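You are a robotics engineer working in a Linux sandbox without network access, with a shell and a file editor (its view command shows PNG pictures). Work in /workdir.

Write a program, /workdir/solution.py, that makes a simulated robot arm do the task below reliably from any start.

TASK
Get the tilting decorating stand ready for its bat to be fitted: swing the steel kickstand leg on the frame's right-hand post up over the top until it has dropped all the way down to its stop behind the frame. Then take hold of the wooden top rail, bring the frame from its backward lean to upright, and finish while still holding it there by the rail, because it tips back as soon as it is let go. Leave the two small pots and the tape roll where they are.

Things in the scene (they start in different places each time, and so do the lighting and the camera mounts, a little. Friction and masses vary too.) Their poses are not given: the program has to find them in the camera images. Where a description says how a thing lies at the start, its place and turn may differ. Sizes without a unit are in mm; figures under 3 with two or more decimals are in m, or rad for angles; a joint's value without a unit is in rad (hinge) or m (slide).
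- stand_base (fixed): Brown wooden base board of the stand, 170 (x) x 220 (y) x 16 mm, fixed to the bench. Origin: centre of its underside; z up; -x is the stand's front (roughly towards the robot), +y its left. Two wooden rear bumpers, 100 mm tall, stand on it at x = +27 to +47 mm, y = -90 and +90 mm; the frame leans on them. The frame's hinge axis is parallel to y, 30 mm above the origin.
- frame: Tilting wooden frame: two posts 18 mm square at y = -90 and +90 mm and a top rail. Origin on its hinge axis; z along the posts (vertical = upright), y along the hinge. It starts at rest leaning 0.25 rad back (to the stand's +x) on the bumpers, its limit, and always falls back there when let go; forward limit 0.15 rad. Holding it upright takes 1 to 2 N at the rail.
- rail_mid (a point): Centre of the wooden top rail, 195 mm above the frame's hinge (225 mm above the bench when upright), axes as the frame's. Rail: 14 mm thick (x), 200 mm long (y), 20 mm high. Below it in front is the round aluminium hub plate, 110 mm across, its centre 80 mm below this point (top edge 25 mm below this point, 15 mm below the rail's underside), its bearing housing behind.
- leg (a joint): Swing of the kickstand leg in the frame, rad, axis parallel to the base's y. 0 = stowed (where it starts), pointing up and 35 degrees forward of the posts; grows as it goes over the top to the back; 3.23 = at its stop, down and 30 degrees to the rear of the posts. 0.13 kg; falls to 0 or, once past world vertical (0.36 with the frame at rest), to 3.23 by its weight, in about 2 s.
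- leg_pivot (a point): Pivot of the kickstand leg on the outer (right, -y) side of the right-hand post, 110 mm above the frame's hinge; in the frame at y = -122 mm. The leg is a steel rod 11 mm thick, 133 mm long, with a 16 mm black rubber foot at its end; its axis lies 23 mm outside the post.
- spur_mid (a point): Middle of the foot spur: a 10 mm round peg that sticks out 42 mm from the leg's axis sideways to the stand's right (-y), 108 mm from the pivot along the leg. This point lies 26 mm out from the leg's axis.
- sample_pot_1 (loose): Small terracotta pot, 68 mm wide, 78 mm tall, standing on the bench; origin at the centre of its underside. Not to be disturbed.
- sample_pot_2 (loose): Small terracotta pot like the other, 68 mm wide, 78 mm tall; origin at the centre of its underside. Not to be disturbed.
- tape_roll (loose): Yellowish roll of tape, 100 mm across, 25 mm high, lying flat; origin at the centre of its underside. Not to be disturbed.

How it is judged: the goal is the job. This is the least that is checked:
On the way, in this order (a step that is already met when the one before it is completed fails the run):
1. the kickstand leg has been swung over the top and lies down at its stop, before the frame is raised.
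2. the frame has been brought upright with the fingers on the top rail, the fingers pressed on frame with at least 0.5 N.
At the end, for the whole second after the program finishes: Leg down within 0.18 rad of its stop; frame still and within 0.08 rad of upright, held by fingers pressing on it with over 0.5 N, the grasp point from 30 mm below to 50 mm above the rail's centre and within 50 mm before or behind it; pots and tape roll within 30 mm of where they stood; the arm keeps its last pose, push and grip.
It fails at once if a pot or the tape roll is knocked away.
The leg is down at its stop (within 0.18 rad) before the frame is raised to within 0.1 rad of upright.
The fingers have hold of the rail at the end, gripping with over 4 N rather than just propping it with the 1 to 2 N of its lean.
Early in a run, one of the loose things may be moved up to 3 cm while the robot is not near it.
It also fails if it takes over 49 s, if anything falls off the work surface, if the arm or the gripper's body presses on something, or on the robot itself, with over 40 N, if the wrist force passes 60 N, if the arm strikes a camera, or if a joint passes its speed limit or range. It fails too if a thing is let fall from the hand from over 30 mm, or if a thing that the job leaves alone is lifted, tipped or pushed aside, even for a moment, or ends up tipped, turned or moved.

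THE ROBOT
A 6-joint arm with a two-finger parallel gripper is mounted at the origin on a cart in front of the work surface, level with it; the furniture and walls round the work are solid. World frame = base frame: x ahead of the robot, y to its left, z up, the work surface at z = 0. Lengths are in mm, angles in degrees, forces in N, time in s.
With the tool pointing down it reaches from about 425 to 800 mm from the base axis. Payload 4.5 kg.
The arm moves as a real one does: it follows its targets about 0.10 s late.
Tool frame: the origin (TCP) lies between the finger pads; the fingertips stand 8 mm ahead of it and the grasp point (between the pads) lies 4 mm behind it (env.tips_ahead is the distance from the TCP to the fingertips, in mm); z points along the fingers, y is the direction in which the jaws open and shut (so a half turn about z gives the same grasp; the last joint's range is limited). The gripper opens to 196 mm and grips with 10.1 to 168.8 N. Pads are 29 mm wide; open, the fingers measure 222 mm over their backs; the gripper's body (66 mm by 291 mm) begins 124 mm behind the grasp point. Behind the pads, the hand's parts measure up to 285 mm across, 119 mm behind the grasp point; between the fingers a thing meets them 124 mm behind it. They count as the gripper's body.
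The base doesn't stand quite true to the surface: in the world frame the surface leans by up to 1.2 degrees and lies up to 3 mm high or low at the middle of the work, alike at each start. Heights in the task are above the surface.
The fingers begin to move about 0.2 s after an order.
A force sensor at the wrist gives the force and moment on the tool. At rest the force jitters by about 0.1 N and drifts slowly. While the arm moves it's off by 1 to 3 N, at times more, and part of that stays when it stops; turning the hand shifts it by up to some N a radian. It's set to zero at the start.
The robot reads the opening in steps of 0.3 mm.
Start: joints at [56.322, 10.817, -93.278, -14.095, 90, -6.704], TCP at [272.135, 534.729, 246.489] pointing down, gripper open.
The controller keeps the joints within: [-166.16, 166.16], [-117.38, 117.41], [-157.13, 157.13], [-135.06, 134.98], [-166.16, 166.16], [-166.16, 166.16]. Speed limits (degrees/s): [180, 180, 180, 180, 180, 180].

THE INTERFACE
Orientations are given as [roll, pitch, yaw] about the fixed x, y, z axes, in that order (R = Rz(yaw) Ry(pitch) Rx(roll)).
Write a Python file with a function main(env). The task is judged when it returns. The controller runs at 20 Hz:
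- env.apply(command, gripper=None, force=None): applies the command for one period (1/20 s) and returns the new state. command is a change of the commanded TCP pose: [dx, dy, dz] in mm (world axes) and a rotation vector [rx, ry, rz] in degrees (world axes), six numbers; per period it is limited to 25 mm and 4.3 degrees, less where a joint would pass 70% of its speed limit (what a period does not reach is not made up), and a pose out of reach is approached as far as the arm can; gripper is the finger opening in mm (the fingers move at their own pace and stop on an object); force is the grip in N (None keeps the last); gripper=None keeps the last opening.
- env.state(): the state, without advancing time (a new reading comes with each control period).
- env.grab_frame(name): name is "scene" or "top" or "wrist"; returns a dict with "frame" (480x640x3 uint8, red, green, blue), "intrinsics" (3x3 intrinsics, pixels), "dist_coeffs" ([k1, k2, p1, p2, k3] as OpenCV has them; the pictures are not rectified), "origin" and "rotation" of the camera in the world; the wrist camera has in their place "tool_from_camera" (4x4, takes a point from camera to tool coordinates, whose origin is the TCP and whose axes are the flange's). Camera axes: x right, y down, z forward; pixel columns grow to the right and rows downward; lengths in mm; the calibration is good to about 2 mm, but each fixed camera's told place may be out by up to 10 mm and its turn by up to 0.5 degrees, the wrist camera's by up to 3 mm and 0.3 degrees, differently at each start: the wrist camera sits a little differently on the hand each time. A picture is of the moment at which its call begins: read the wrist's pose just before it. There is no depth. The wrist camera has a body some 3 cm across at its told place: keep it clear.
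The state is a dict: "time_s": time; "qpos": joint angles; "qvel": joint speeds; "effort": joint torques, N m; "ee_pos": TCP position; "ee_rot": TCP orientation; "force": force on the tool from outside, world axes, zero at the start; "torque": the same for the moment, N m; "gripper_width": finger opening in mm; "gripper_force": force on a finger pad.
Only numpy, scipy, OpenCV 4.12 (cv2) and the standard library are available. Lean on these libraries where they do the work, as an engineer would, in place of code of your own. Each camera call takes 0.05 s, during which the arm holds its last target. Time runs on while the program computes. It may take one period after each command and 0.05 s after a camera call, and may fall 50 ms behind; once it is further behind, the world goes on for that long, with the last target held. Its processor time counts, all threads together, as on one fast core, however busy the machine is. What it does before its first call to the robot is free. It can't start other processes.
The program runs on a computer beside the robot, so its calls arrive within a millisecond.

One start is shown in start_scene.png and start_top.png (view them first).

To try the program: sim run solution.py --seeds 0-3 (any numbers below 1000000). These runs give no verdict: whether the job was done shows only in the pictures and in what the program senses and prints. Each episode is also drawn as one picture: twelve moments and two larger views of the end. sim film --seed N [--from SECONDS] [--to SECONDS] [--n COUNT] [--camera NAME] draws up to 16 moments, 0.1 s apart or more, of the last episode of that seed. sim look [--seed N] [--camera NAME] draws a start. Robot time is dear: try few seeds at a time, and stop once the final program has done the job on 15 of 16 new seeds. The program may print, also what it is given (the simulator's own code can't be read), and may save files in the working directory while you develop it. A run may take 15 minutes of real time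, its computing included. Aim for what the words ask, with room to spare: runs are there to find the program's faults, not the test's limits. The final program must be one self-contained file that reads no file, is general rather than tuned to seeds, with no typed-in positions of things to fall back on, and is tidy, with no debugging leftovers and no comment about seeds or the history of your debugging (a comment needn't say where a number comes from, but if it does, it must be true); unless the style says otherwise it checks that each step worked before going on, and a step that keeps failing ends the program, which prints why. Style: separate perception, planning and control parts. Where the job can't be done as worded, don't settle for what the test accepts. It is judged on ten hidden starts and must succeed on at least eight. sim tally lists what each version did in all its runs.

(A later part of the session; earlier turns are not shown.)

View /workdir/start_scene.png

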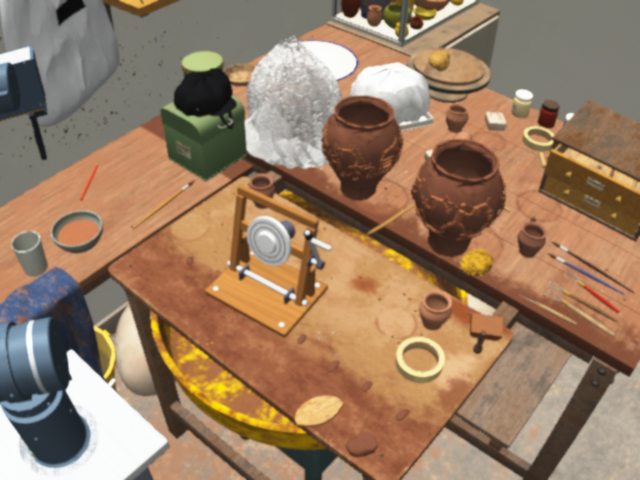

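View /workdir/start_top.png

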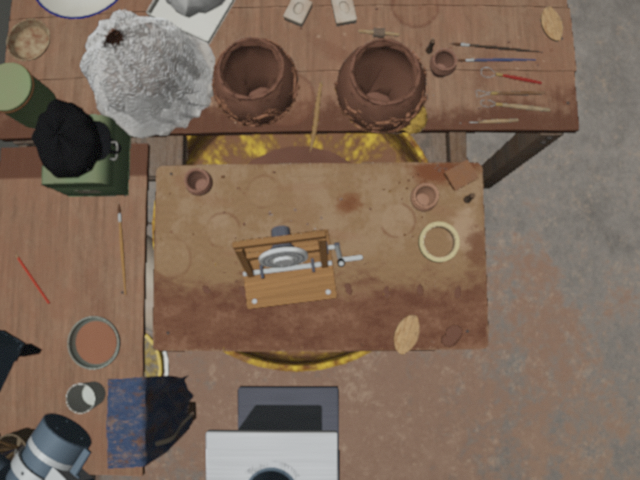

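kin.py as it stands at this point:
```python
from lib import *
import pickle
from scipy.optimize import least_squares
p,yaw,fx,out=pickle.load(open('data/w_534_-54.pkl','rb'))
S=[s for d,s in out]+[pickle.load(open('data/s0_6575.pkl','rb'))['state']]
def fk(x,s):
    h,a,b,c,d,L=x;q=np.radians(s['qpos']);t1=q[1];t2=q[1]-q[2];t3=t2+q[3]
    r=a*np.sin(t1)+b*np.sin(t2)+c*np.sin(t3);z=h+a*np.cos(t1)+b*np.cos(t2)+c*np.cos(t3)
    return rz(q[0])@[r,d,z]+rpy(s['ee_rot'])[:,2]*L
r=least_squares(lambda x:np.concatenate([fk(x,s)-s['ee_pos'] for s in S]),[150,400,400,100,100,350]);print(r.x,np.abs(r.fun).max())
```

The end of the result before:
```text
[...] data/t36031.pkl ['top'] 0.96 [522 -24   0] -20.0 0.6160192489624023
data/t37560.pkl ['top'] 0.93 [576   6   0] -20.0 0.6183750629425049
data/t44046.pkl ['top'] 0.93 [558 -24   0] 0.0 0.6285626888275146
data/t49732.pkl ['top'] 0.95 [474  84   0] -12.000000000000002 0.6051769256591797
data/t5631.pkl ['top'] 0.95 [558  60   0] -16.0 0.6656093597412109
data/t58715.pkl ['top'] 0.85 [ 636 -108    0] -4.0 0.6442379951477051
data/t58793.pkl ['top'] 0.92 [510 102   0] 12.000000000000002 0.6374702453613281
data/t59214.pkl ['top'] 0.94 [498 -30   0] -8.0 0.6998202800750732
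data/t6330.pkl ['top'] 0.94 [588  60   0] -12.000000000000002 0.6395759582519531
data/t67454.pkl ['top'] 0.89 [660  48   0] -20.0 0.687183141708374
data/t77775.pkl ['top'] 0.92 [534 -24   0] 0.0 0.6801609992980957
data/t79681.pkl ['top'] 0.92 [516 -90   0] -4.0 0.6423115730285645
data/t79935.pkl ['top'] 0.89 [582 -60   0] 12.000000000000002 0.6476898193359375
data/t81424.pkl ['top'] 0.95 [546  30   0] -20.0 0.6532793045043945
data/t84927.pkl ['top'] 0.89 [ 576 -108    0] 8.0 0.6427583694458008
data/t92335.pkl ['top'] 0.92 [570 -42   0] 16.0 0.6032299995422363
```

```bash
cd /workdir; cat > solution.py <<'E'
"""Swing the decorating stand's kickstand leg down, then hold its frame upright by the rail.

Lengths are in mm, forces in N and angles in rad unless a name says otherwise.
Stand coordinates: origin under the middle of the base, x to the rear, y to the left, z up.
"""
from collections import namedtuple

import cv2
import numpy as np
from scipy.optimize import least_squares
from scipy.spatial.transform import Rotation, Slerp


class StepFailed(Exception):
    """A step did not do what it should; the message says why."""


class Pose(namedtuple("Pose", "pos rot")):
    """A rigid transform: a position and a scipy Rotation."""

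    def apply(self, points):
        return self.rot.apply(points) + self.pos

    def compose(self, other):
        return Pose(self.apply(other.pos), self.rot * other.rot)

    def inverse(self):
        return Pose(-self.rot.inv().apply(self.pos), self.rot.inv())


def pose_from_rpy(pos, rpy_deg):
    return Pose(np.array(pos, float), Rotation.from_euler("xyz", rpy_deg, degrees=True))


def pose_from_vector(vector):
    return Pose(vector[:3], Rotation.from_rotvec(vector[3:]))


def about_y(angle):
    return Rotation.from_rotvec([0.0, angle, 0.0])


# ---------------------------------------------------------------- the stand's geometry

HINGE = np.array([0.0, 0.0, 30.0])
REST_LEAN = 0.25
RAIL_HEIGHT = 195.0
RAIL_THICKNESS = 14.0
LEG_PIVOT = np.array([0.0, -122.0, 110.0])
LEG_STOWED_TILT = np.radians(-35.0)
LEG_STOP = 3.23
LEG_TIP_RADIUS = 134.0
SPUR_RADIUS = 108.0
FRONT_BOLTS = np.array([[-70.0, 90.0, 19.0], [-70.0, -90.0, 19.0]])
DOT_RADIUS = 5.5


def frame_pose(lean):
    """The frame in stand coordinates."""
    return Pose(HINGE, about_y(lean))


def leg_pose(swing):
    """The leg (z along the rod) in stand coordinates, with the frame at rest."""
    return frame_pose(REST_LEAN).compose(Pose(LEG_PIVOT, about_y(LEG_STOWED_TILT + swing)))


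def line(start, end, count):
    return np.linspace(start, end, count, dtype=float)


# ---------------------------------------------------------------- perception

# Bright round dots: the heads of the two front bolts and the steel tip of the stowed leg.
LANDMARKS = np.vstack([FRONT_BOLTS, leg_pose(0.0).apply([0.0, 0.0, LEG_TIP_RADIUS])])


class View:
    """One picture, with the pose of the camera that took it."""

    def __init__(self, env, name):
        state = env.state()
        shot = env.grab_frame(name)
        self.image = shot["frame"]
        self.intrinsics = np.array(shot["intrinsics"], float)
        self.distortion = np.array(shot["dist_coeffs"], float)
        if "tool_from_camera" in shot:
            mount = np.array(shot["tool_from_camera"], float)
            self.camera = pose_from_rpy(state["ee_pos"], state["ee_rot"]).compose(
                Pose(mount[:3, 3], Rotation.from_matrix(mount[:3, :3])))
        else:
            self.camera = pose_from_rpy(shot["origin"], shot["rotation"])

    def project(self, points, mount_error=None):
        """Pixels of world points, optionally with a correction of the camera's mounting."""
        camera = self.camera if mount_error is None else self.camera.compose(mount_error)
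        local = camera.inverse().apply(np.reshape(points, (-1, 3)))
        pixels, _ = cv2.projectPoints(local, np.zeros(3), np.zeros(3),
                                      self.intrinsics, self.distortion)
        return pixels.reshape(np.shape(points)[:-1] + (2,))

    def pixels_per_mm(self, point):
        return self.intrinsics[0, 0] / self.camera.inverse().apply(point)[2]

    def greyness(self, blur):
        """1 on bare metal and 0 on wood, from the ratio of blue to red."""
        colour = self.image.astype(np.float32) + 4.0
        grey = np.clip((colour[..., 2] / colour[..., 0] - 0.55) / 0.3, 0.0, 1.0)
        return cv2.GaussianBlur(grey, (0, 0), blur)


def sample(picture, pixels):
    """Values of a picture at a two-dimensional array of pixels."""
    return cv2.remap(picture, pixels.astype(np.float32), None, cv2.INTER_LINEAR)


def stand_template():
    """Points on the resting stand, weighted to give mean metal minus mean wood."""
    frame = frame_pose(REST_LEAN)
    around = np.linspace(0.0, 2 * np.pi, 12, endpoint=False)
    hub = np.column_stack([np.full(12, -22.0), 40 * np.cos(around), 115 + 40 * np.sin(around)])
    spur = leg_pose(0.0).apply(line([0, -3, SPUR_RADIUS], [0, -38, SPUR_RADIUS], 6))
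    metal = np.vstack([line([0, -70, 30], [0, 70, 30], 10), frame.apply(hub), spur])
    wood = np.vstack([line([-45, -100, 16], [-45, 100, 16], 10),
                      frame.apply(line([0, -90, 200], [0, 90, 200], 10)),
                      spur[-2:] + [25, 0, 0], spur[-2:] - [25, 0, 0]])
    weights = np.r_[np.full(len(metal), 1 / len(metal)), np.full(len(wood), -1 / len(wood))]
    return np.vstack([metal, wood]), weights


def find_stand(top):
    """Rough pose of the stand: the best match of the template in the overhead picture."""
    points, weights = stand_template()
    grey = top.greyness(1.5)
    xs, ys, step = np.arange(200, 1100, 5.0), np.arange(-550, 550, 5.0), 5.0
    ground = np.stack(np.meshgrid(xs, ys, [0.0], indexing="ij"), -1)[:, :, 0]

    # The picture is rectified onto level planes, so that a shift of the stand is a shift of pixels.
    levels = np.round(points[:, 2] / 40).astype(int)
    planes = {level: sample(grey, top.project(ground + [0, 0, points[levels == level, 2].mean()]))
              for level in np.unique(levels)}
    margin = 40
    rows, cols = len(xs) - 2 * margin, len(ys) - 2 * margin
    best_score, best = -np.inf, None
    for yaw in np.arange(-60.0, 61.0, 2.0):
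        turned = Rotation.from_euler("z", yaw, degrees=True).apply(points)
        cells = np.round(turned[:, :2] / step).astype(int) + margin
        score = sum(weight * planes[level][i:i + rows, j:j + cols]
                    for (i, j), level, weight in zip(cells, levels, weights))
        i, j = np.unravel_index(score.argmax(), score.shape)
        if score[i, j] > best_score:
            best_score = score[i, j]
            best = pose_from_rpy(ground[i + margin, j + margin], [0, 0, yaw])
    if best_score < 0.5:
        raise StepFailed(f"the stand is not in the overhead picture (match {best_score:.2f})")
    return best


def find_dot(view, point, search_mm=30.0):
    """Pixel of the bright round dot near a world point, or None."""
    scale = view.pixels_per_mm(point)
    radius = DOT_RADIUS * scale
    expected = view.project(point)
    half = int(search_mm * scale + 2 * radius)
    centre = np.round(expected)
    patch = cv2.getRectSubPix(view.image[..., 2].copy(), (2 * half + 1,) * 2, tuple(centre))

    # A dot is brighter in blue than everything on a ring around it.
    ring_radius = int(round(1.35 * radius))
    ring = cv2.circle(np.zeros((2 * ring_radius + 1,) * 2, np.uint8),
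                      (ring_radius, ring_radius), ring_radius, 1)
    inside = cv2.GaussianBlur(patch.astype(np.float32), (0, 0), 0.3 * radius)
    around = cv2.dilate(patch, ring).astype(np.float32)
    _, contrast, _, (col, row) = cv2.minMaxLoc(inside - around)
    if contrast < 25:
        return None
    bright = (patch > around[row, col] + 0.35 * contrast).astype(np.uint8)
    _, labels, stats, centroids = cv2.connectedComponentsWithStats(bright)
    label = labels[row, col]
    if not 0.3 < stats[label, cv2.CC_STAT_AREA] / (np.pi * radius ** 2) < 1.8:
        return None
    return centre - half + centroids[label]


def refine_stand(rough, views):
    """Stand pose and wrist camera mounting error that best explain the landmarks seen."""
    seen = [(view, k, find_dot(view, point))
            for view in views for k, point in enumerate(rough.apply(LANDMARKS))]
    seen = [sighting for sighting in seen if sighting[2] is not None]
    spread = np.r_[30, 30, 3, 0.015, 0.015, 0.2, [2.0] * 3, [0.004] * 3]

    def unpack(x):
        return rough.compose(pose_from_vector(x[:6])), pose_from_vector(x[6:])

    def misses(x):
        stand, mount_error = unpack(x)
        points = stand.apply(LANDMARKS)
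        return np.array([view.project(points[k], mount_error) - pixel for view, k, pixel in seen])

    while min(sum(k == wanted for _, k, _ in seen) for wanted in range(len(LANDMARKS))) >= 2:
        fit = least_squares(lambda x: np.r_[misses(x).ravel() / 0.7, x / spread],
                            np.zeros(12), x_scale=spread, loss="soft_l1", f_scale=2.0)
        errors = np.linalg.norm(misses(fit.x), axis=1)
        if errors.max() < 3.0:
            print(f"stand fitted to {len(seen)} sightings, worst miss {errors.max():.1f} px")
            return unpack(fit.x)
        seen.pop(errors.argmax())
    raise StepFailed("the bolts and the tip of the stowed leg were not made out from the wrist")


def measure_leg(view, stand, mount_error):
    """Swing of the leg from where its spur shows, or None if the spur is not seen."""
    swings = np.arange(-0.1, LEG_STOP + 0.2, 0.01)
    spur = line([0, -14, SPUR_RADIUS], [0, -38, SPUR_RADIUS], 8)
    axis = np.array([view.project(stand.apply(leg_pose(swing).apply(spur)), mount_error)
                     for swing in swings])
    along = axis[:, -1:] - axis[:, :1]
    across = along[..., ::-1] * [1, -1] * (10.0 / 24.0)
    grey = view.greyness(1.5)
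    flanks = np.maximum(sample(grey, axis + across), sample(grey, axis - across))
    past_end = sample(grey, axis[:, -1:] + 0.65 * along)[:, 0]
    score = (sample(grey, axis) - flanks).mean(axis=1) - 0.3 * past_end
    return swings[score.argmax()] if score.max() > 0.4 else None


def measure_lean(stand, tool):
    """Lean of the frame while its rail is between the pads."""
    x, _, z = stand.inverse().apply(tool.pos) - HINGE
    return np.arctan2(x, z)


# ---------------------------------------------------------------- planning

TRAVEL_HEIGHT = 390.0
CLEAR_HEIGHT = 300.0
PUSH_OFFSET = 32.0
RAIL_OPENING = 50.0
RAIL_GRIP = 20.0


def hand_pose(stand, pos, tilt=0.0, turn_deg=90.0):
    """Hand pointing down at a point of the stand; by default the jaws close along the stand's x."""
    down = pose_from_rpy(pos, [180.0, 0.0, turn_deg])
    return stand.compose(Pose(down.pos, about_y(tilt) * down.rot))


def plan_survey(stand):
    """Viewpoints; turning the hand between them tells the camera's mounting error apart."""
    return [hand_pose(stand, [-60, -30, 350], turn_deg=10.0),
            hand_pose(stand, [-50, -120, 350]),
            hand_pose(stand, [20, -150, 320])]


def plan_leg_push(stand):
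    """Poses above, before and past the spur, for the shut fingers to push it over the top."""
    spur = [0.0, -PUSH_OFFSET, SPUR_RADIUS]
    x_start, y, z = leg_pose(0.0).apply(spur)
    x_end = leg_pose(0.85).apply(spur)[0]
    return [hand_pose(stand, [x_start - 40, y, CLEAR_HEIGHT]),
            hand_pose(stand, [x_start - 40, y, z - 10]),
            hand_pose(stand, [x_end - 15, y, z - 10])]


def plan_leg_view(stand):
    return hand_pose(stand, [25, -175, CLEAR_HEIGHT])


def plan_rail(stand):
    """The pose above the rail, the grasp, and the arc about the hinge up to upright.

    The hand leans with the frame, but less at long range, where the arm cannot reach so.
    """
    rail = stand.apply(frame_pose(REST_LEAN).apply([0, 0, RAIL_HEIGHT]))
    share = np.interp(np.hypot(*rail[:2]), [660.0, 780.0], [1.0, 0.0])

    def on_rail(lean):
        return hand_pose(stand, frame_pose(lean).apply([0, 0, RAIL_HEIGHT - 3]), share * lean)

    # Grasping a little forward lifts the frame off its bumpers instead of pressing it on them.
    arc = [on_rail(lean) for lean in np.linspace(REST_LEAN - 0.01, 0.0, 13)]
    above = arc[0].compose(Pose(np.array([0.0, 0.0, -50.0]), Rotation.identity()))
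    return above, arc[0], arc[1:]


# ---------------------------------------------------------------- control

class Arm:
    """Smooth, force-guarded motion of the tool, and the gripper."""

    RATE = 20
    TURN_RATE = np.radians(45.0)

    def __init__(self, env):
        self.env = env

    def pose(self):
        state = self.env.state()
        return pose_from_rpy(state["ee_pos"], state["ee_rot"])

    def wait(self, seconds):
        for _ in range(round(seconds * self.RATE)):
            self.env.apply(np.zeros(6))

    def order_jaws(self, opening, force=RAIL_GRIP):
        self.env.apply(np.zeros(6), gripper=opening, force=force)

    def settle_jaws(self):
        """Wait until the fingers have stopped; return the opening and the grip."""
        self.wait(0.3)
        for _ in range(30):
            before = self.env.state()["gripper_width"]
            self.wait(0.15)
            state = self.env.state()
            if abs(state["gripper_width"] - before) < 0.2:
                break
        return state["gripper_width"], state["gripper_force"]

    def move(self, *waypoints, speed=200.0, max_force=15.0):
        """Go through the waypoints at the given mean speed, and check the arrival."""
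        path = [self.pose(), *waypoints]
        positions = np.array([pose.pos for pose in path])
        rotations = Rotation.concatenate([pose.rot for pose in path])
        spans = np.maximum(np.linalg.norm(np.diff(positions, axis=0), axis=1) / speed,
                           (rotations[1:] * rotations[:-1].inv()).magnitude() / self.TURN_RATE)
        knots = np.r_[0.0, np.cumsum(spans + 1e-3)]
        phase = np.linspace(0.0, np.pi, max(int(knots[-1] * self.RATE), 8) + 1)
        times = knots[-1] * (1 - np.cos(phase)) / 2
        positions = np.column_stack([np.interp(times, knots, axis) for axis in positions.T])
        rotations = Slerp(knots, rotations)(times)
        steps = np.hstack([np.diff(positions, axis=0),
                           (rotations[1:] * rotations[:-1].inv()).as_rotvec(degrees=True)])

        baseline = np.array(self.env.state()["force"])
        for k, step in enumerate(steps):
            force = np.linalg.norm(self.env.apply(step)["force"] - baseline)
            if force > max_force:
                for taken in steps[:k + 1][::-1][:4]:
                    self.env.apply(-taken)
                self.wait(0.3)
                raise StepFailed(f"the hand met {force:.0f} N on its way")
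        self.wait(0.35)
        miss = np.linalg.norm(self.pose().pos - path[-1].pos)
        if miss > 5.0:
            raise StepFailed(f"the hand stopped {miss:.0f} mm short of its goal")

    def rise_to(self, height):
        here = self.pose()
        if here.pos[2] < height - 10:
            self.move(Pose(np.r_[here.pos[:2], height], here.rot))


# ---------------------------------------------------------------- the job

def attempt(name, step, tries=2):
    """Run a step, again if it fails; give up with the reason when it keeps failing."""
    for _ in range(tries):
        try:
            return step()
        except StepFailed as failure:
            reason = failure
            print(f"{name}: {reason}")
    raise StepFailed(f"{name} failed {tries} times: {reason}")


def survey(arm, rough):
    arm.rise_to(TRAVEL_HEIGHT)
    views = []
    for viewpoint in plan_survey(rough):
        arm.move(viewpoint, speed=230.0)
        views.append(View(arm.env, "wrist"))
    return refine_stand(rough, views)


def swing_leg(arm, stand, mount_error):
    above, before, past = plan_leg_push(stand)
    arm.rise_to(CLEAR_HEIGHT)
    arm.order_jaws(0.0)
    arm.move(above)
    arm.settle_jaws()
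    arm.move(before, speed=90.0)
    arm.move(past, speed=60.0)
    arm.order_jaws(RAIL_OPENING)
    arm.move(plan_leg_view(stand), speed=120.0)

    sightings_down = 0
    for _ in range(12):
        swing = measure_leg(View(arm.env, "wrist"), stand, mount_error)
        down = swing is not None and abs(swing - LEG_STOP) < 0.1
        sightings_down = sightings_down + 1 if down else 0
        if sightings_down == 2:
            print(f"leg is down, at {swing:.2f} rad")
            return
        arm.wait(0.3)
    raise StepFailed("the leg is not seen" if swing is None else f"the leg is at {swing:.2f} rad")


def check_grip(arm, widest):
    width, grip = arm.settle_jaws()
    if not RAIL_THICKNESS - 4 < width < widest or grip < 8.0:
        raise StepFailed(f"no hold of the rail (opening {width:.1f} mm, grip {grip:.1f} N)")
    return width, grip


def grasp_rail(arm, above, grasp):
    arm.order_jaws(RAIL_OPENING)
    arm.settle_jaws()
    arm.move(above, speed=150.0)
    arm.move(grasp, speed=50.0, max_force=10.0)
    arm.order_jaws(0.0)
    check_grip(arm, widest=RAIL_THICKNESS + 8)


def raise_frame(arm, stand, arc):
    lean = measure_lean(stand, arm.pose())
    ahead = [pose for pose in arc[:-1] if measure_lean(stand, pose) < lean]
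    arm.move(*ahead, arc[-1], speed=20.0, max_force=25.0)
    width, grip = check_grip(arm, widest=RAIL_THICKNESS + 3)
    lean = measure_lean(stand, arm.pose())
    if abs(lean) > 0.03:
        raise StepFailed(f"the frame still leans {lean:.2f} rad")
    print(f"frame held at {lean:.3f} rad, opening {width:.1f} mm, grip {grip:.1f} N")


def main(env):
    arm = Arm(env)
    try:
        rough = attempt("finding the stand", lambda: find_stand(View(env, "top")))
        stand, mount_error = attempt("surveying the stand", lambda: survey(arm, rough))
        attempt("swinging the leg", lambda: swing_leg(arm, stand, mount_error))
        above, grasp, arc = plan_rail(stand)
        attempt("grasping the rail", lambda: grasp_rail(arm, above, grasp))
        attempt("raising the frame", lambda: raise_frame(arm, stand, arc))
    except StepFailed as failure:
        print(f"stopped: {failure}")
E
cat > off.py <<'E'
import solution as s, pickle,glob,time,numpy as np
class E:
    def __init__(e,d,st=None): e.d=d;e.st=st
    def state(e): return e.st
    def grab_frame(e,n): return e.d
for f in sorted(glob.glob('data/[st]*.pkl')):
    d=pickle.load(open(f,'rb'));t=time.process_time();r=s.find_stand(s.View(E(d['top']),'top'));print(f,r.pos,r.rot.as_euler('xyz',degrees=True)[2].round(),round(time.process_time()-t,2))
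p,yaw,fx,out=pickle.load(open('data/w_534_-54.pkl','rb'))
r=s.find_stand(s.View(E(fx['top']),'top'));V=[s.View(E(d,st),'w') for d,st in out]
for v in V: print([s.find_dot(v,q) for q in r.apply(s.LANDMARKS)])
st,m=s.refine_stand(r,V);print(st.pos,st.rot.as_euler('xyz',degrees=True),m.pos,m.rot.as_rotvec(degrees=True))
print([s.measure_leg(v,st,m) for v in V])
E
python3 off.py
```

```text
data/s0_6575.pkl [550.  70.   0.] 20.0 0.11
data/s1_7515.pkl [520. -85.   0.] 4.0 0.11
data/s2_4562.pkl [675. -25.   0.] -20.0 0.11
data/s3_3951.pkl [540. -55.   0.] -18.0 0.11
data/s4_8395.pkl [570.  40.   0.] -10.0 0.11
data/s5_7902.pkl [570. -20.   0.] -20.0 0.11
data/t10079.pkl [ 605. -115.    0.] -16.0 0.11
data/t23919.pkl [505.  35.   0.] -18.0 0.11
data/t33682.pkl [660.  35.   0.] -20.0 0.11
data/t35111.pkl [550. -55.   0.] -6.0 0.11
data/t36031.pkl [520. -30.   0.] -20.0 0.1
data/t37560.pkl [575.   5.   0.] -18.0 0.1
data/t44046.pkl [555. -25.   0.] 2.0 0.1
data/t49732.pkl [475.  80.   0.] -14.0 0.11
data/t5631.pkl [555.  55.   0.] -14.0 0.11
data/t58715.pkl [ 635. -110.    0.] -4.0 0.11
data/t58793.pkl [510. 100.   0.] 14.0 0.11
data/t59214.pkl [495. -30.   0.] -6.0 0.11
data/t6330.pkl [585.  55.   0.] -10.0 0.11
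data/t67454.pkl [660.  45.   0.] -20.0 0.11
data/t77775.pkl [530. -25.   0.] 2.0 0.11
data/t79681.pkl [515. -95.   0.] -4.0 0.11
data/t79935.pkl [585. -60.   0.] 12.0 0.1
data/t81424.pkl [545.  25.   0.] -20.0 0.11
data/t84927.pkl [ 575. -110.    0.] 8.0 0.1
data/t92335.pkl [570. -40.   0.] 16.0 0.11
[array([340.        ,  64.44827586]), array([341.65789474, 196.26315789]), array([416.03225806, 266.5483871 ])]
[array([277.03030303,  22.87878788]), array([282.5       , 170.13793103]), array([327.1875, 234.25  ])]
[array([314.        ,  51.92857143]), array([317.25806452, 203.25806452]), array([475.04, 283.9 ])]
[array([246.52542373,  98.93220339]), array([254.27419355, 238.        ]), array([328.38571429, 280.92857143])]
[array([253.5, 218. ]), array([388.6779661 , 214.61016949]), array([489.39344262, 201.08196721])]
[array([325.        , 115.37931034]), array([328.78688525, 249.16393443]), array([414.61728395, 260.33950617])]
stand fitted to 17 sightings, worst miss 0.8 px
[529.80340524 -61.86610839   4.09182433] [  0.18778169   0.27451111 -18.66778107] [-0.9446002  -2.36340536 -0.22226293] [ 0.02039377 -0.0058985  -0.05060564]
[np.float64(-0.01000000000000005), np.float64(-0.01000000000000005), np.float64(0.00999999999999994), None, np.float64(0.019999999999999934), np.float64(-0.01000000000000005)]
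```

```bash
cd /workdir; cat >> off.py <<'E'
import cv2,itertools
ims=[]
for v in (V[0],V[3],V[4],V[2]):
    im=cv2.resize(v.image[:340,160:560,::-1],None,fx=2.4,fy=2.4,interpolation=cv2.INTER_CUBIC)
    def L(a,b):
        u=(v.project(st.apply(np.array([a,b],float)),m)-[160,0]+.5)*2.4-.5;cv2.line(im,tuple(u[0].round().astype(int)),tuple(u[1].round().astype(int)),(0,255,0),1)
    F=s.frame_pose(.25)
    for x,z in itertools.product((-7,7),(185,205)): L(F.apply([x,-100,z]),F.apply([x,100,z]))
    L([0,-110,30],[0,110,30]);L([-85,-110,16],[-85,110,16]);G=s.leg_pose(0);L(G.apply([0,0,108]),G.apply([0,-42,108]))
    ims.append(im)
cv2.imwrite('pics/z.png',np.vstack([np.hstack(ims[:2]),np.hstack(ims[2:])]))
E
python3 off.py >/dev/null
cat > dbg_tail.py <<'E'

_main=main
def main(env):
    import pickle
    log=[];shots=[]
    class W:
        def state(s): return env.state()
        def apply(s,*a,**k):
            st=env.apply(*a,**k);log.append(st);return st
        def grab_frame(s,n):
            st=env.state();d=env.grab_frame(n);shots.append((n,d,st));return d
    w=W();_main(w)
    for i in range(20): w.apply(np.zeros(6))
    for n in('scene','top','wrist'): w.grab_frame(n)
    p=log[-1]['ee_pos'];fn='/workdir/data/run_%d_%d.pkl'%(p[0],p[1]);print(fn,log[-1]['force'].round(1))
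    pickle.dump((log,shots),open(fn,'wb'))
E
cat solution.py dbg_tail.py > dbg.py; sim run dbg.py --seeds 0-2
```

View /workdir/pics/z.png

```text
seed 0: ran (29.04 s, 0.09 s of it while the program computed)
  peaks (forces smoothed over 0.04 s; joint_speed as a share of its limit): {'wrist_N': 7.02, 'joint_speed': 0.45}
  printed:
    surveying the stand: the bolts and the tip of the stowed leg were not made out from the wrist
    stand fitted to 8 sightings, worst miss 0.5 px
    leg is down, at 3.25 rad
    frame held at -0.001 rad, opening 13.9 mm, grip 19.9 N
    /workdir/data/run_672_-24.pkl [ 0.8 -0.9  5.6]
seed 1: ran (28.77 s, 0.17 s of it while the program computed)
  peaks (forces smoothed over 0.04 s; joint_speed as a share of its limit): {'wrist_N': 7.31, 'joint_speed': 0.44}
  printed:
    surveying the stand: the bolts and the tip of the stowed leg were not made out from the wrist
    stand fitted to 7 sightings, worst miss 0.4 px
    leg is down, at 3.24 rad
    frame held at 0.000 rad, opening 13.9 mm, grip 20.0 N
    /workdir/data/run_555_56.pkl [1.1 8.  5. ]
seed 2: ran (23.13 s, 0.08 s of it while the program computed)
  peaks (forces smoothed over 0.04 s; joint_speed as a share of its limit): {'wrist_N': 6.03, 'joint_speed': 0.45}
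  printed:
    stand fitted to 8 sightings, worst miss 0.4 px
    leg is down, at 3.24 rad
    frame held at 0.000 rad, opening 13.9 mm, grip 20.0 N
    /workdir/data/run_530_-63.pkl [ 0.6 -0.8  5.8]
seed 0 drawn, picture: /workdir/pics/film_30_0.png
seed 1 drawn, picture: /workdir/pics/film_30_1.png
seed 2 drawn, picture: /workdir/pics/film_30_2.png
3 run
```

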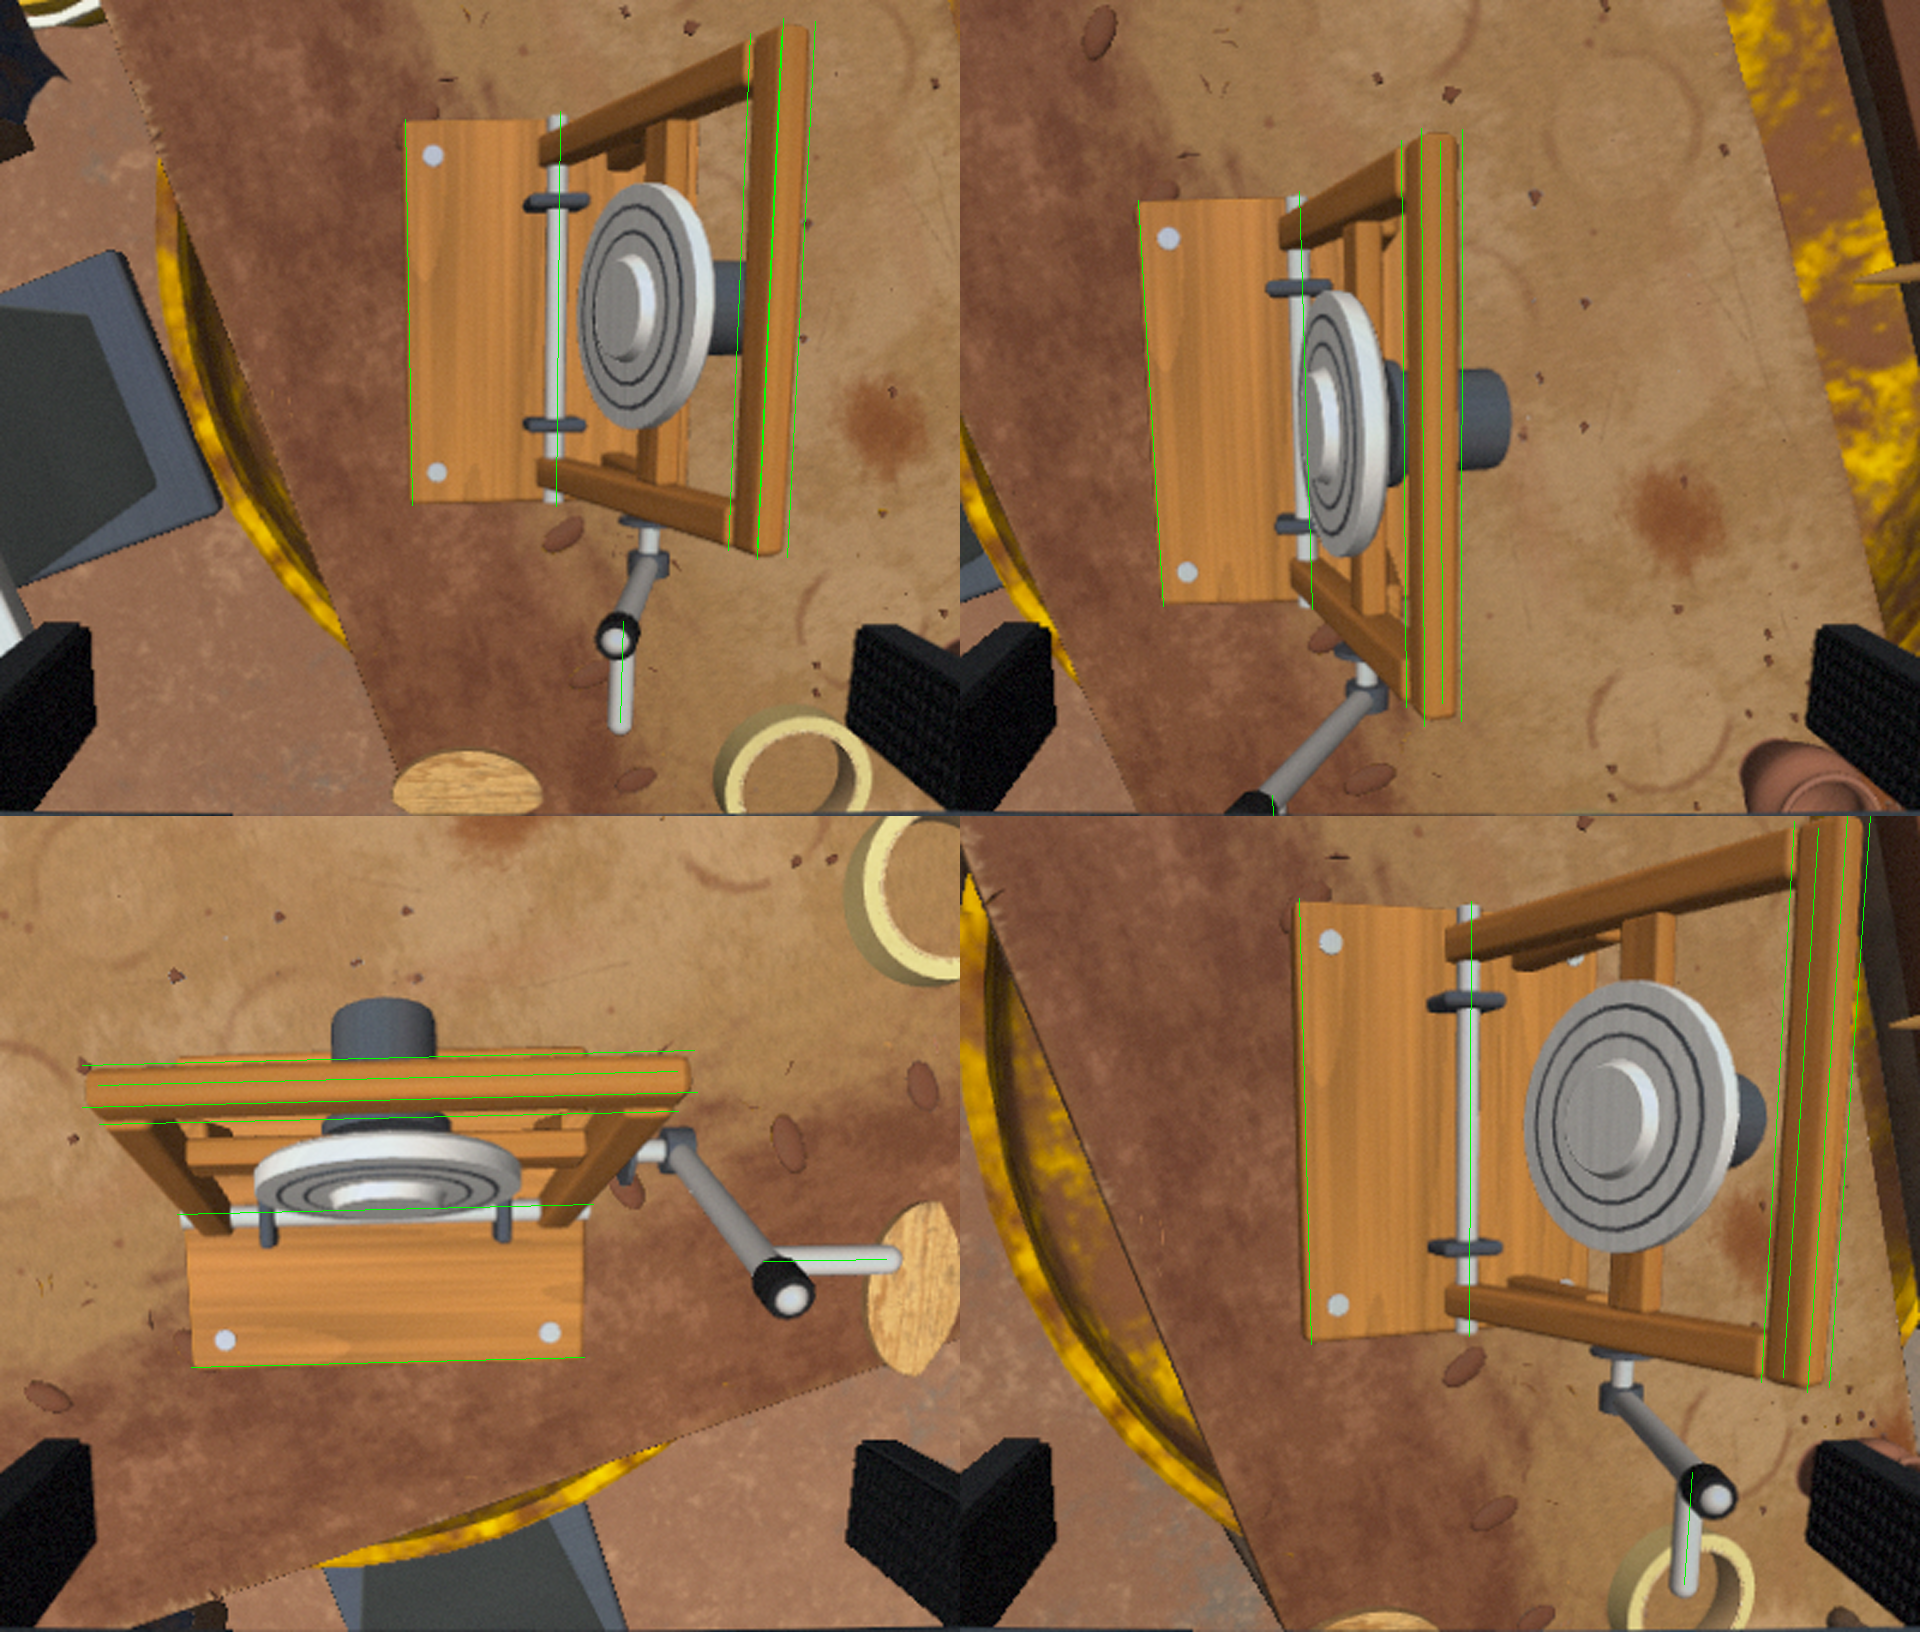

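```bash
cd /workdir; cat > off2.py <<'E'
import solution as s, pickle,glob,time,numpy as np,cv2
class E:
    def __init__(e,d,st=None): e.d=d;e.st=st
    def state(e): return e.st
    def grab_frame(e,n): return e.d
rows=[]
for f in sorted(glob.glob('data/run*.pkl')):
    log,shots=pickle.load(open(f,'rb'));V=[s.View(E(d,st),n) for n,d,st in shots]
    r=s.find_stand(V[0]);ims=[]
    for v in V[1:4]+[V[-4]]:
        im=v.image[...,::-1].copy()
        for q in r.apply(s.LANDMARKS):
            cv2.drawMarker(im,tuple(v.project(q).astype(int)),(0,0,255),0,6);u=s.find_dot(v,q)
            if u is not None: cv2.circle(im,tuple(u.round().astype(int)),12,(0,255,0))
        ims.append(im[:360,80:560])
    rows.append(np.hstack(ims))
    print(f)
    for st in log[-170::6]: print(round(st['time_s'],2),st['ee_pos'].round(1),st['force'].round(1),st['gripper_width'],round(st['gripper_force'],1))
cv2.imwrite('pics/z.png',np.vstack(rows))
E
python3 off2.py
```

View /workdir/pics/z.png

View /workdir/pics/film_30_0.png

```text
data/run_530_-63.pkl
13.13 [ 498.3 -237.4  300.9] [ 0.1  0.1 -0.3] 49.855000000000004 0.0
13.48 [ 498.2 -237.6  301.3] [ 0. -0. -0.] 49.855000000000004 0.0
13.83 [ 498.2 -237.6  301.4] [0.1 0.1 0. ] 49.855000000000004 0.0
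14.13 [ 498.2 -237.6  301.6] [-0.3 -0.9 -0.4] 49.855000000000004 0.0
14.43 [ 512.1 -213.   296.5] [-0.7 -1.4 -0.1] 49.855000000000004 0.0
14.73 [ 542.8 -158.2  284.3] [-0.   0.1  0.4] 49.855000000000004 0.0
15.03 [ 572.7 -104.1  272.3] [ 0.6  0.3 -0.4] 49.855000000000004 0.0
15.33 [584.7 -82.4 267.4] [ 0.5  0.7 -0.5] 49.855000000000004 0.0
15.63 [585.  -82.1 267.6] [ 0.1  0.2 -0.2] 49.855000000000004 0.0
15.93 [583.2 -81.5 258.8] [0.6 0.2 0.3] 49.855000000000004 0.0
16.23 [578.2 -79.5 238.2] [ 0.7 -0.5 -0.2] 49.855000000000004 0.0
16.53 [574.2 -78.  221.2] [ 0.1 -0.2 -0.8] 49.855000000000004 0.0
16.83 [573.8 -77.8 218.9] [ 0.3  0.  -0.3] 49.855000000000004 0.0
17.13 [573.7 -77.8 218.8] [ 0.2 -0.  -0.4] 49.855000000000004 0.0
17.43 [573.8 -77.8 218.8] [ 1.4 -1.4 -0.3] 13.865 20.0
17.73 [573.7 -77.8 218.9] [ 2.1 -1.3  0.9] 13.865 20.0
18.03 [571.2 -76.9 219.5] [ 2.3 -2.1  1.9] 13.865 20.0
18.33 [565.6 -75.1 220.9] [ 2.7 -1.3  2.5] 13.865 20.0
18.63 [557.8 -72.4 222.4] [ 2.2 -1.2  3. ] 13.865 20.0
18.93 [549.  -69.5 223.7] [ 1.7 -1.   3.7] 13.865 20.0
19.23 [540.7 -66.7 224.5] [ 1.3 -1.3  4.9] 13.865 20.0
19.53 [534.3 -64.5 224.9] [ 0.7 -1.   5.5] 13.865 20.0
19.83 [530.9 -63.4 225. ] [ 0.5 -1.   5.7] 13.865 20.0
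20.13 [530.4 -63.2 225. ] [ 0.6 -0.8  5.7] 13.865 20.0
20.43 [530.4 -63.2 225. ] [ 0.6 -0.8  5.8] 13.865 20.0
20.73 [530.4 -63.2 225. ] [ 0.5 -0.9  5.6] 13.865 20.0
21.03 [530.4 -63.2 225. ] [ 0.6 -0.8  5.7] 13.865 20.0
21.33 [530.4 -63.2 225. ] [ 0.6 -0.8  5.8] 13.865 20.0
21.63 [530.4 -63.2 225. ] [ 0.6 -0.8  5.8] 13.865 20.0
data/run_555_56.pkl
18.77 [641.1 -99.2 299.3] [ 1.7  2.8 -0.2] 49.855000000000004 0.0
19.12 [641.1 -99.5 299.7] [ 1.6  2.5 -0.2] 49.855000000000004 0.0
19.48 [641.1 -99.5 299.7] [ 1.8  2.7 -0.2] 49.855000000000004 0.0
19.77 [641.  -99.5 299.7] [ 1.9  1.2 -0.1] 49.855000000000004 0.0
20.07 [636.  -71.7 295.7] [0.9 1.7 0.5] 49.855000000000004 0.0
20.38 [624.8  -9.  284.1] [ 2.3  2.6 -0.3] 49.855000000000004 0.0
20.68 [613.6  52.  272.9] [ 1.9  4.  -0.7] 49.855000000000004 0.0
20.98 [609.3  75.8 268. ] [ 2.3  3.6 -1. ] 49.855000000000004 0.0
21.27 [609.3  75.9 268. ] [ 2.4  3.  -0.9] 49.855000000000004 0.0
21.57 [607.4  75.8 259.2] [ 2.1  2.8 -0.3] 49.855000000000004 0.0
21.88 [602.3  74.6 238.5] [ 2.2  2.7 -0.7] 49.855000000000004 0.0
22.18 [598.2  73.2 221.5] [ 2.1  3.3 -1.6] 49.855000000000004 0.0
22.48 [597.8  72.9 219.2] [ 2.3  3.1 -0.7] 49.855000000000004 0.0
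22.77 [597.8  72.9 219.2] [ 2.3  3.1 -0.7] 49.855000000000004 0.0
23.07 [597.9  72.9 219.2] [ 3.2  4.9 -0.6] 13.865 20.0
23.38 [597.8  72.9 219.3] [3.8 4.6 0.8] 13.865 20.0
23.68 [595.3  72.  219.9] [3.9 5.7 1.5] 13.865 20.0
23.98 [589.8  69.9 221.2] [4.  7.  2.4] 13.865 20.0
24.27 [582.1  66.9 222.6] [3.4 6.6 3.1] 13.865 20.0
24.57 [573.4  63.6 223.9] [2.7 6.5 2.6] 13.865 20.0
24.88 [565.2  60.5 224.6] [2.1 6.7 3.5] 13.865 20.0
25.18 [558.9  58.2 224.8] [1.5 8.  5.2] 13.865 20.0
25.48 [555.5  56.9 224.9] [1.  8.  5.1] 13.865 20.0
25.77 [555.1  56.7 224.9] [1.2 8.  5.1] 13.865 20.0
26.07 [555.1  56.7 224.9] [1.1 8.  5.2] 13.865 20.0
26.38 [555.1  56.7 224.9] [1.1 8.  5.1] 13.865 20.0
26.68 [555.1  56.7 224.9] [1.1 8.  5.2] 13.865 20.0
26.98 [555.1  56.7 224.9] [1.1 8.  5.1] 13.865 20.0
27.27 [555.1  56.7 224.9] [1.2 8.  5.1] 13.865 20.0
data/run_672_-24.pkl
19.04 [ 630.4 -196.6  301.4] [-0.4  0.1 -0.2] 49.855000000000004 0.0
19.39 [ 630.3 -196.6  301.5] [-0.4  0.2 -0.1] 49.855000000000004 0.0
19.74 [ 630.3 -196.7  301.6] [-0.4  0.2 -0. ] 49.855000000000004 0.0
20.04 [ 630.4 -196.7  302. ] [-0.9 -0.8 -0.6] 49.855000000000004 0.0
20.34 [ 644.6 -173.   297.1] [-1.1 -1.   0. ] 49.855000000000004 0.0
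20.64 [ 676.7 -118.8  285.1] [-0.2 -0.4 -0.2] 49.855000000000004 0.0
20.94 [707.8 -65.5 273.3] [-0.4  0.4 -0.1] 49.855000000000004 0.0
21.24 [720.1 -44.2 268.5] [-0.2  0.7  0.3] 49.855000000000004 0.0
21.54 [720.4 -44.  268.8] [-0.7  0.4  0.4] 49.855000000000004 0.0
21.84 [719.5 -43.8 259.6] [-0.1  0.5  1. ] 49.855000000000004 0.0
22.14 [716.9 -42.7 238.5] [-0.3  0.4  0.1] 49.855000000000004 0.0
22.44 [714.8 -41.6 221.1] [-0.7  0.5 -0.3] 49.855000000000004 0.0
22.74 [714.7 -41.4 219. ] [-0.5  0.2  0.3] 49.855000000000004 0.0
23.04 [714.6 -41.4 218.9] [-0.4  0.3  0.3] 49.855000000000004 0.0
23.34 [714.8 -41.4 219.1] [ 0.5 -1.6  1.3] 15.635 19.7
23.64 [714.6 -41.4 219.1] [ 1.5 -0.7  2.8] 15.635 19.7
23.94 [712.3 -40.4 219.7] [ 2.3 -1.5  4.1] 15.635 19.5
24.24 [706.8 -38.2 221.1] [ 3.5 -1.9  5.7] 15.340000000000002 19.1
24.54 [699.2 -35.1 222.8] [ 2.3 -1.6  7. ] 15.045000000000002 19.3
24.84 [690.5 -31.6 224. ] [ 2.4 -1.5  4.3] 14.750000000000002 19.5
25.14 [682.3 -28.2 224.6] [ 1.3 -1.5  6.3] 14.16 19.7
25.44 [675.9 -25.7 224.8] [ 1.  -1.   5.3] 14.16 19.8
25.74 [672.5 -24.3 224.8] [ 0.7 -0.8  5.5] 13.865 19.9
26.04 [672.1 -24.1 224.8] [ 0.8 -0.9  5.6] 13.865 19.9
26.34 [672.1 -24.1 224.8] [ 0.8 -0.9  5.5] 13.865 19.9
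26.64 [672.1 -24.1 224.8] [ 0.8 -0.9  5.5] 13.865 19.9
26.94 [672.1 -24.1 224.8] [ 0.7 -0.8  5.5] 13.865 19.9
27.24 [672.1 -24.1 224.8] [ 0.8 -0.8  5.6] 13.865 19.9
27.54 [672.1 -24.1 224.8] [ 0.8 -0.9  5.5] 13.865 19.9
```

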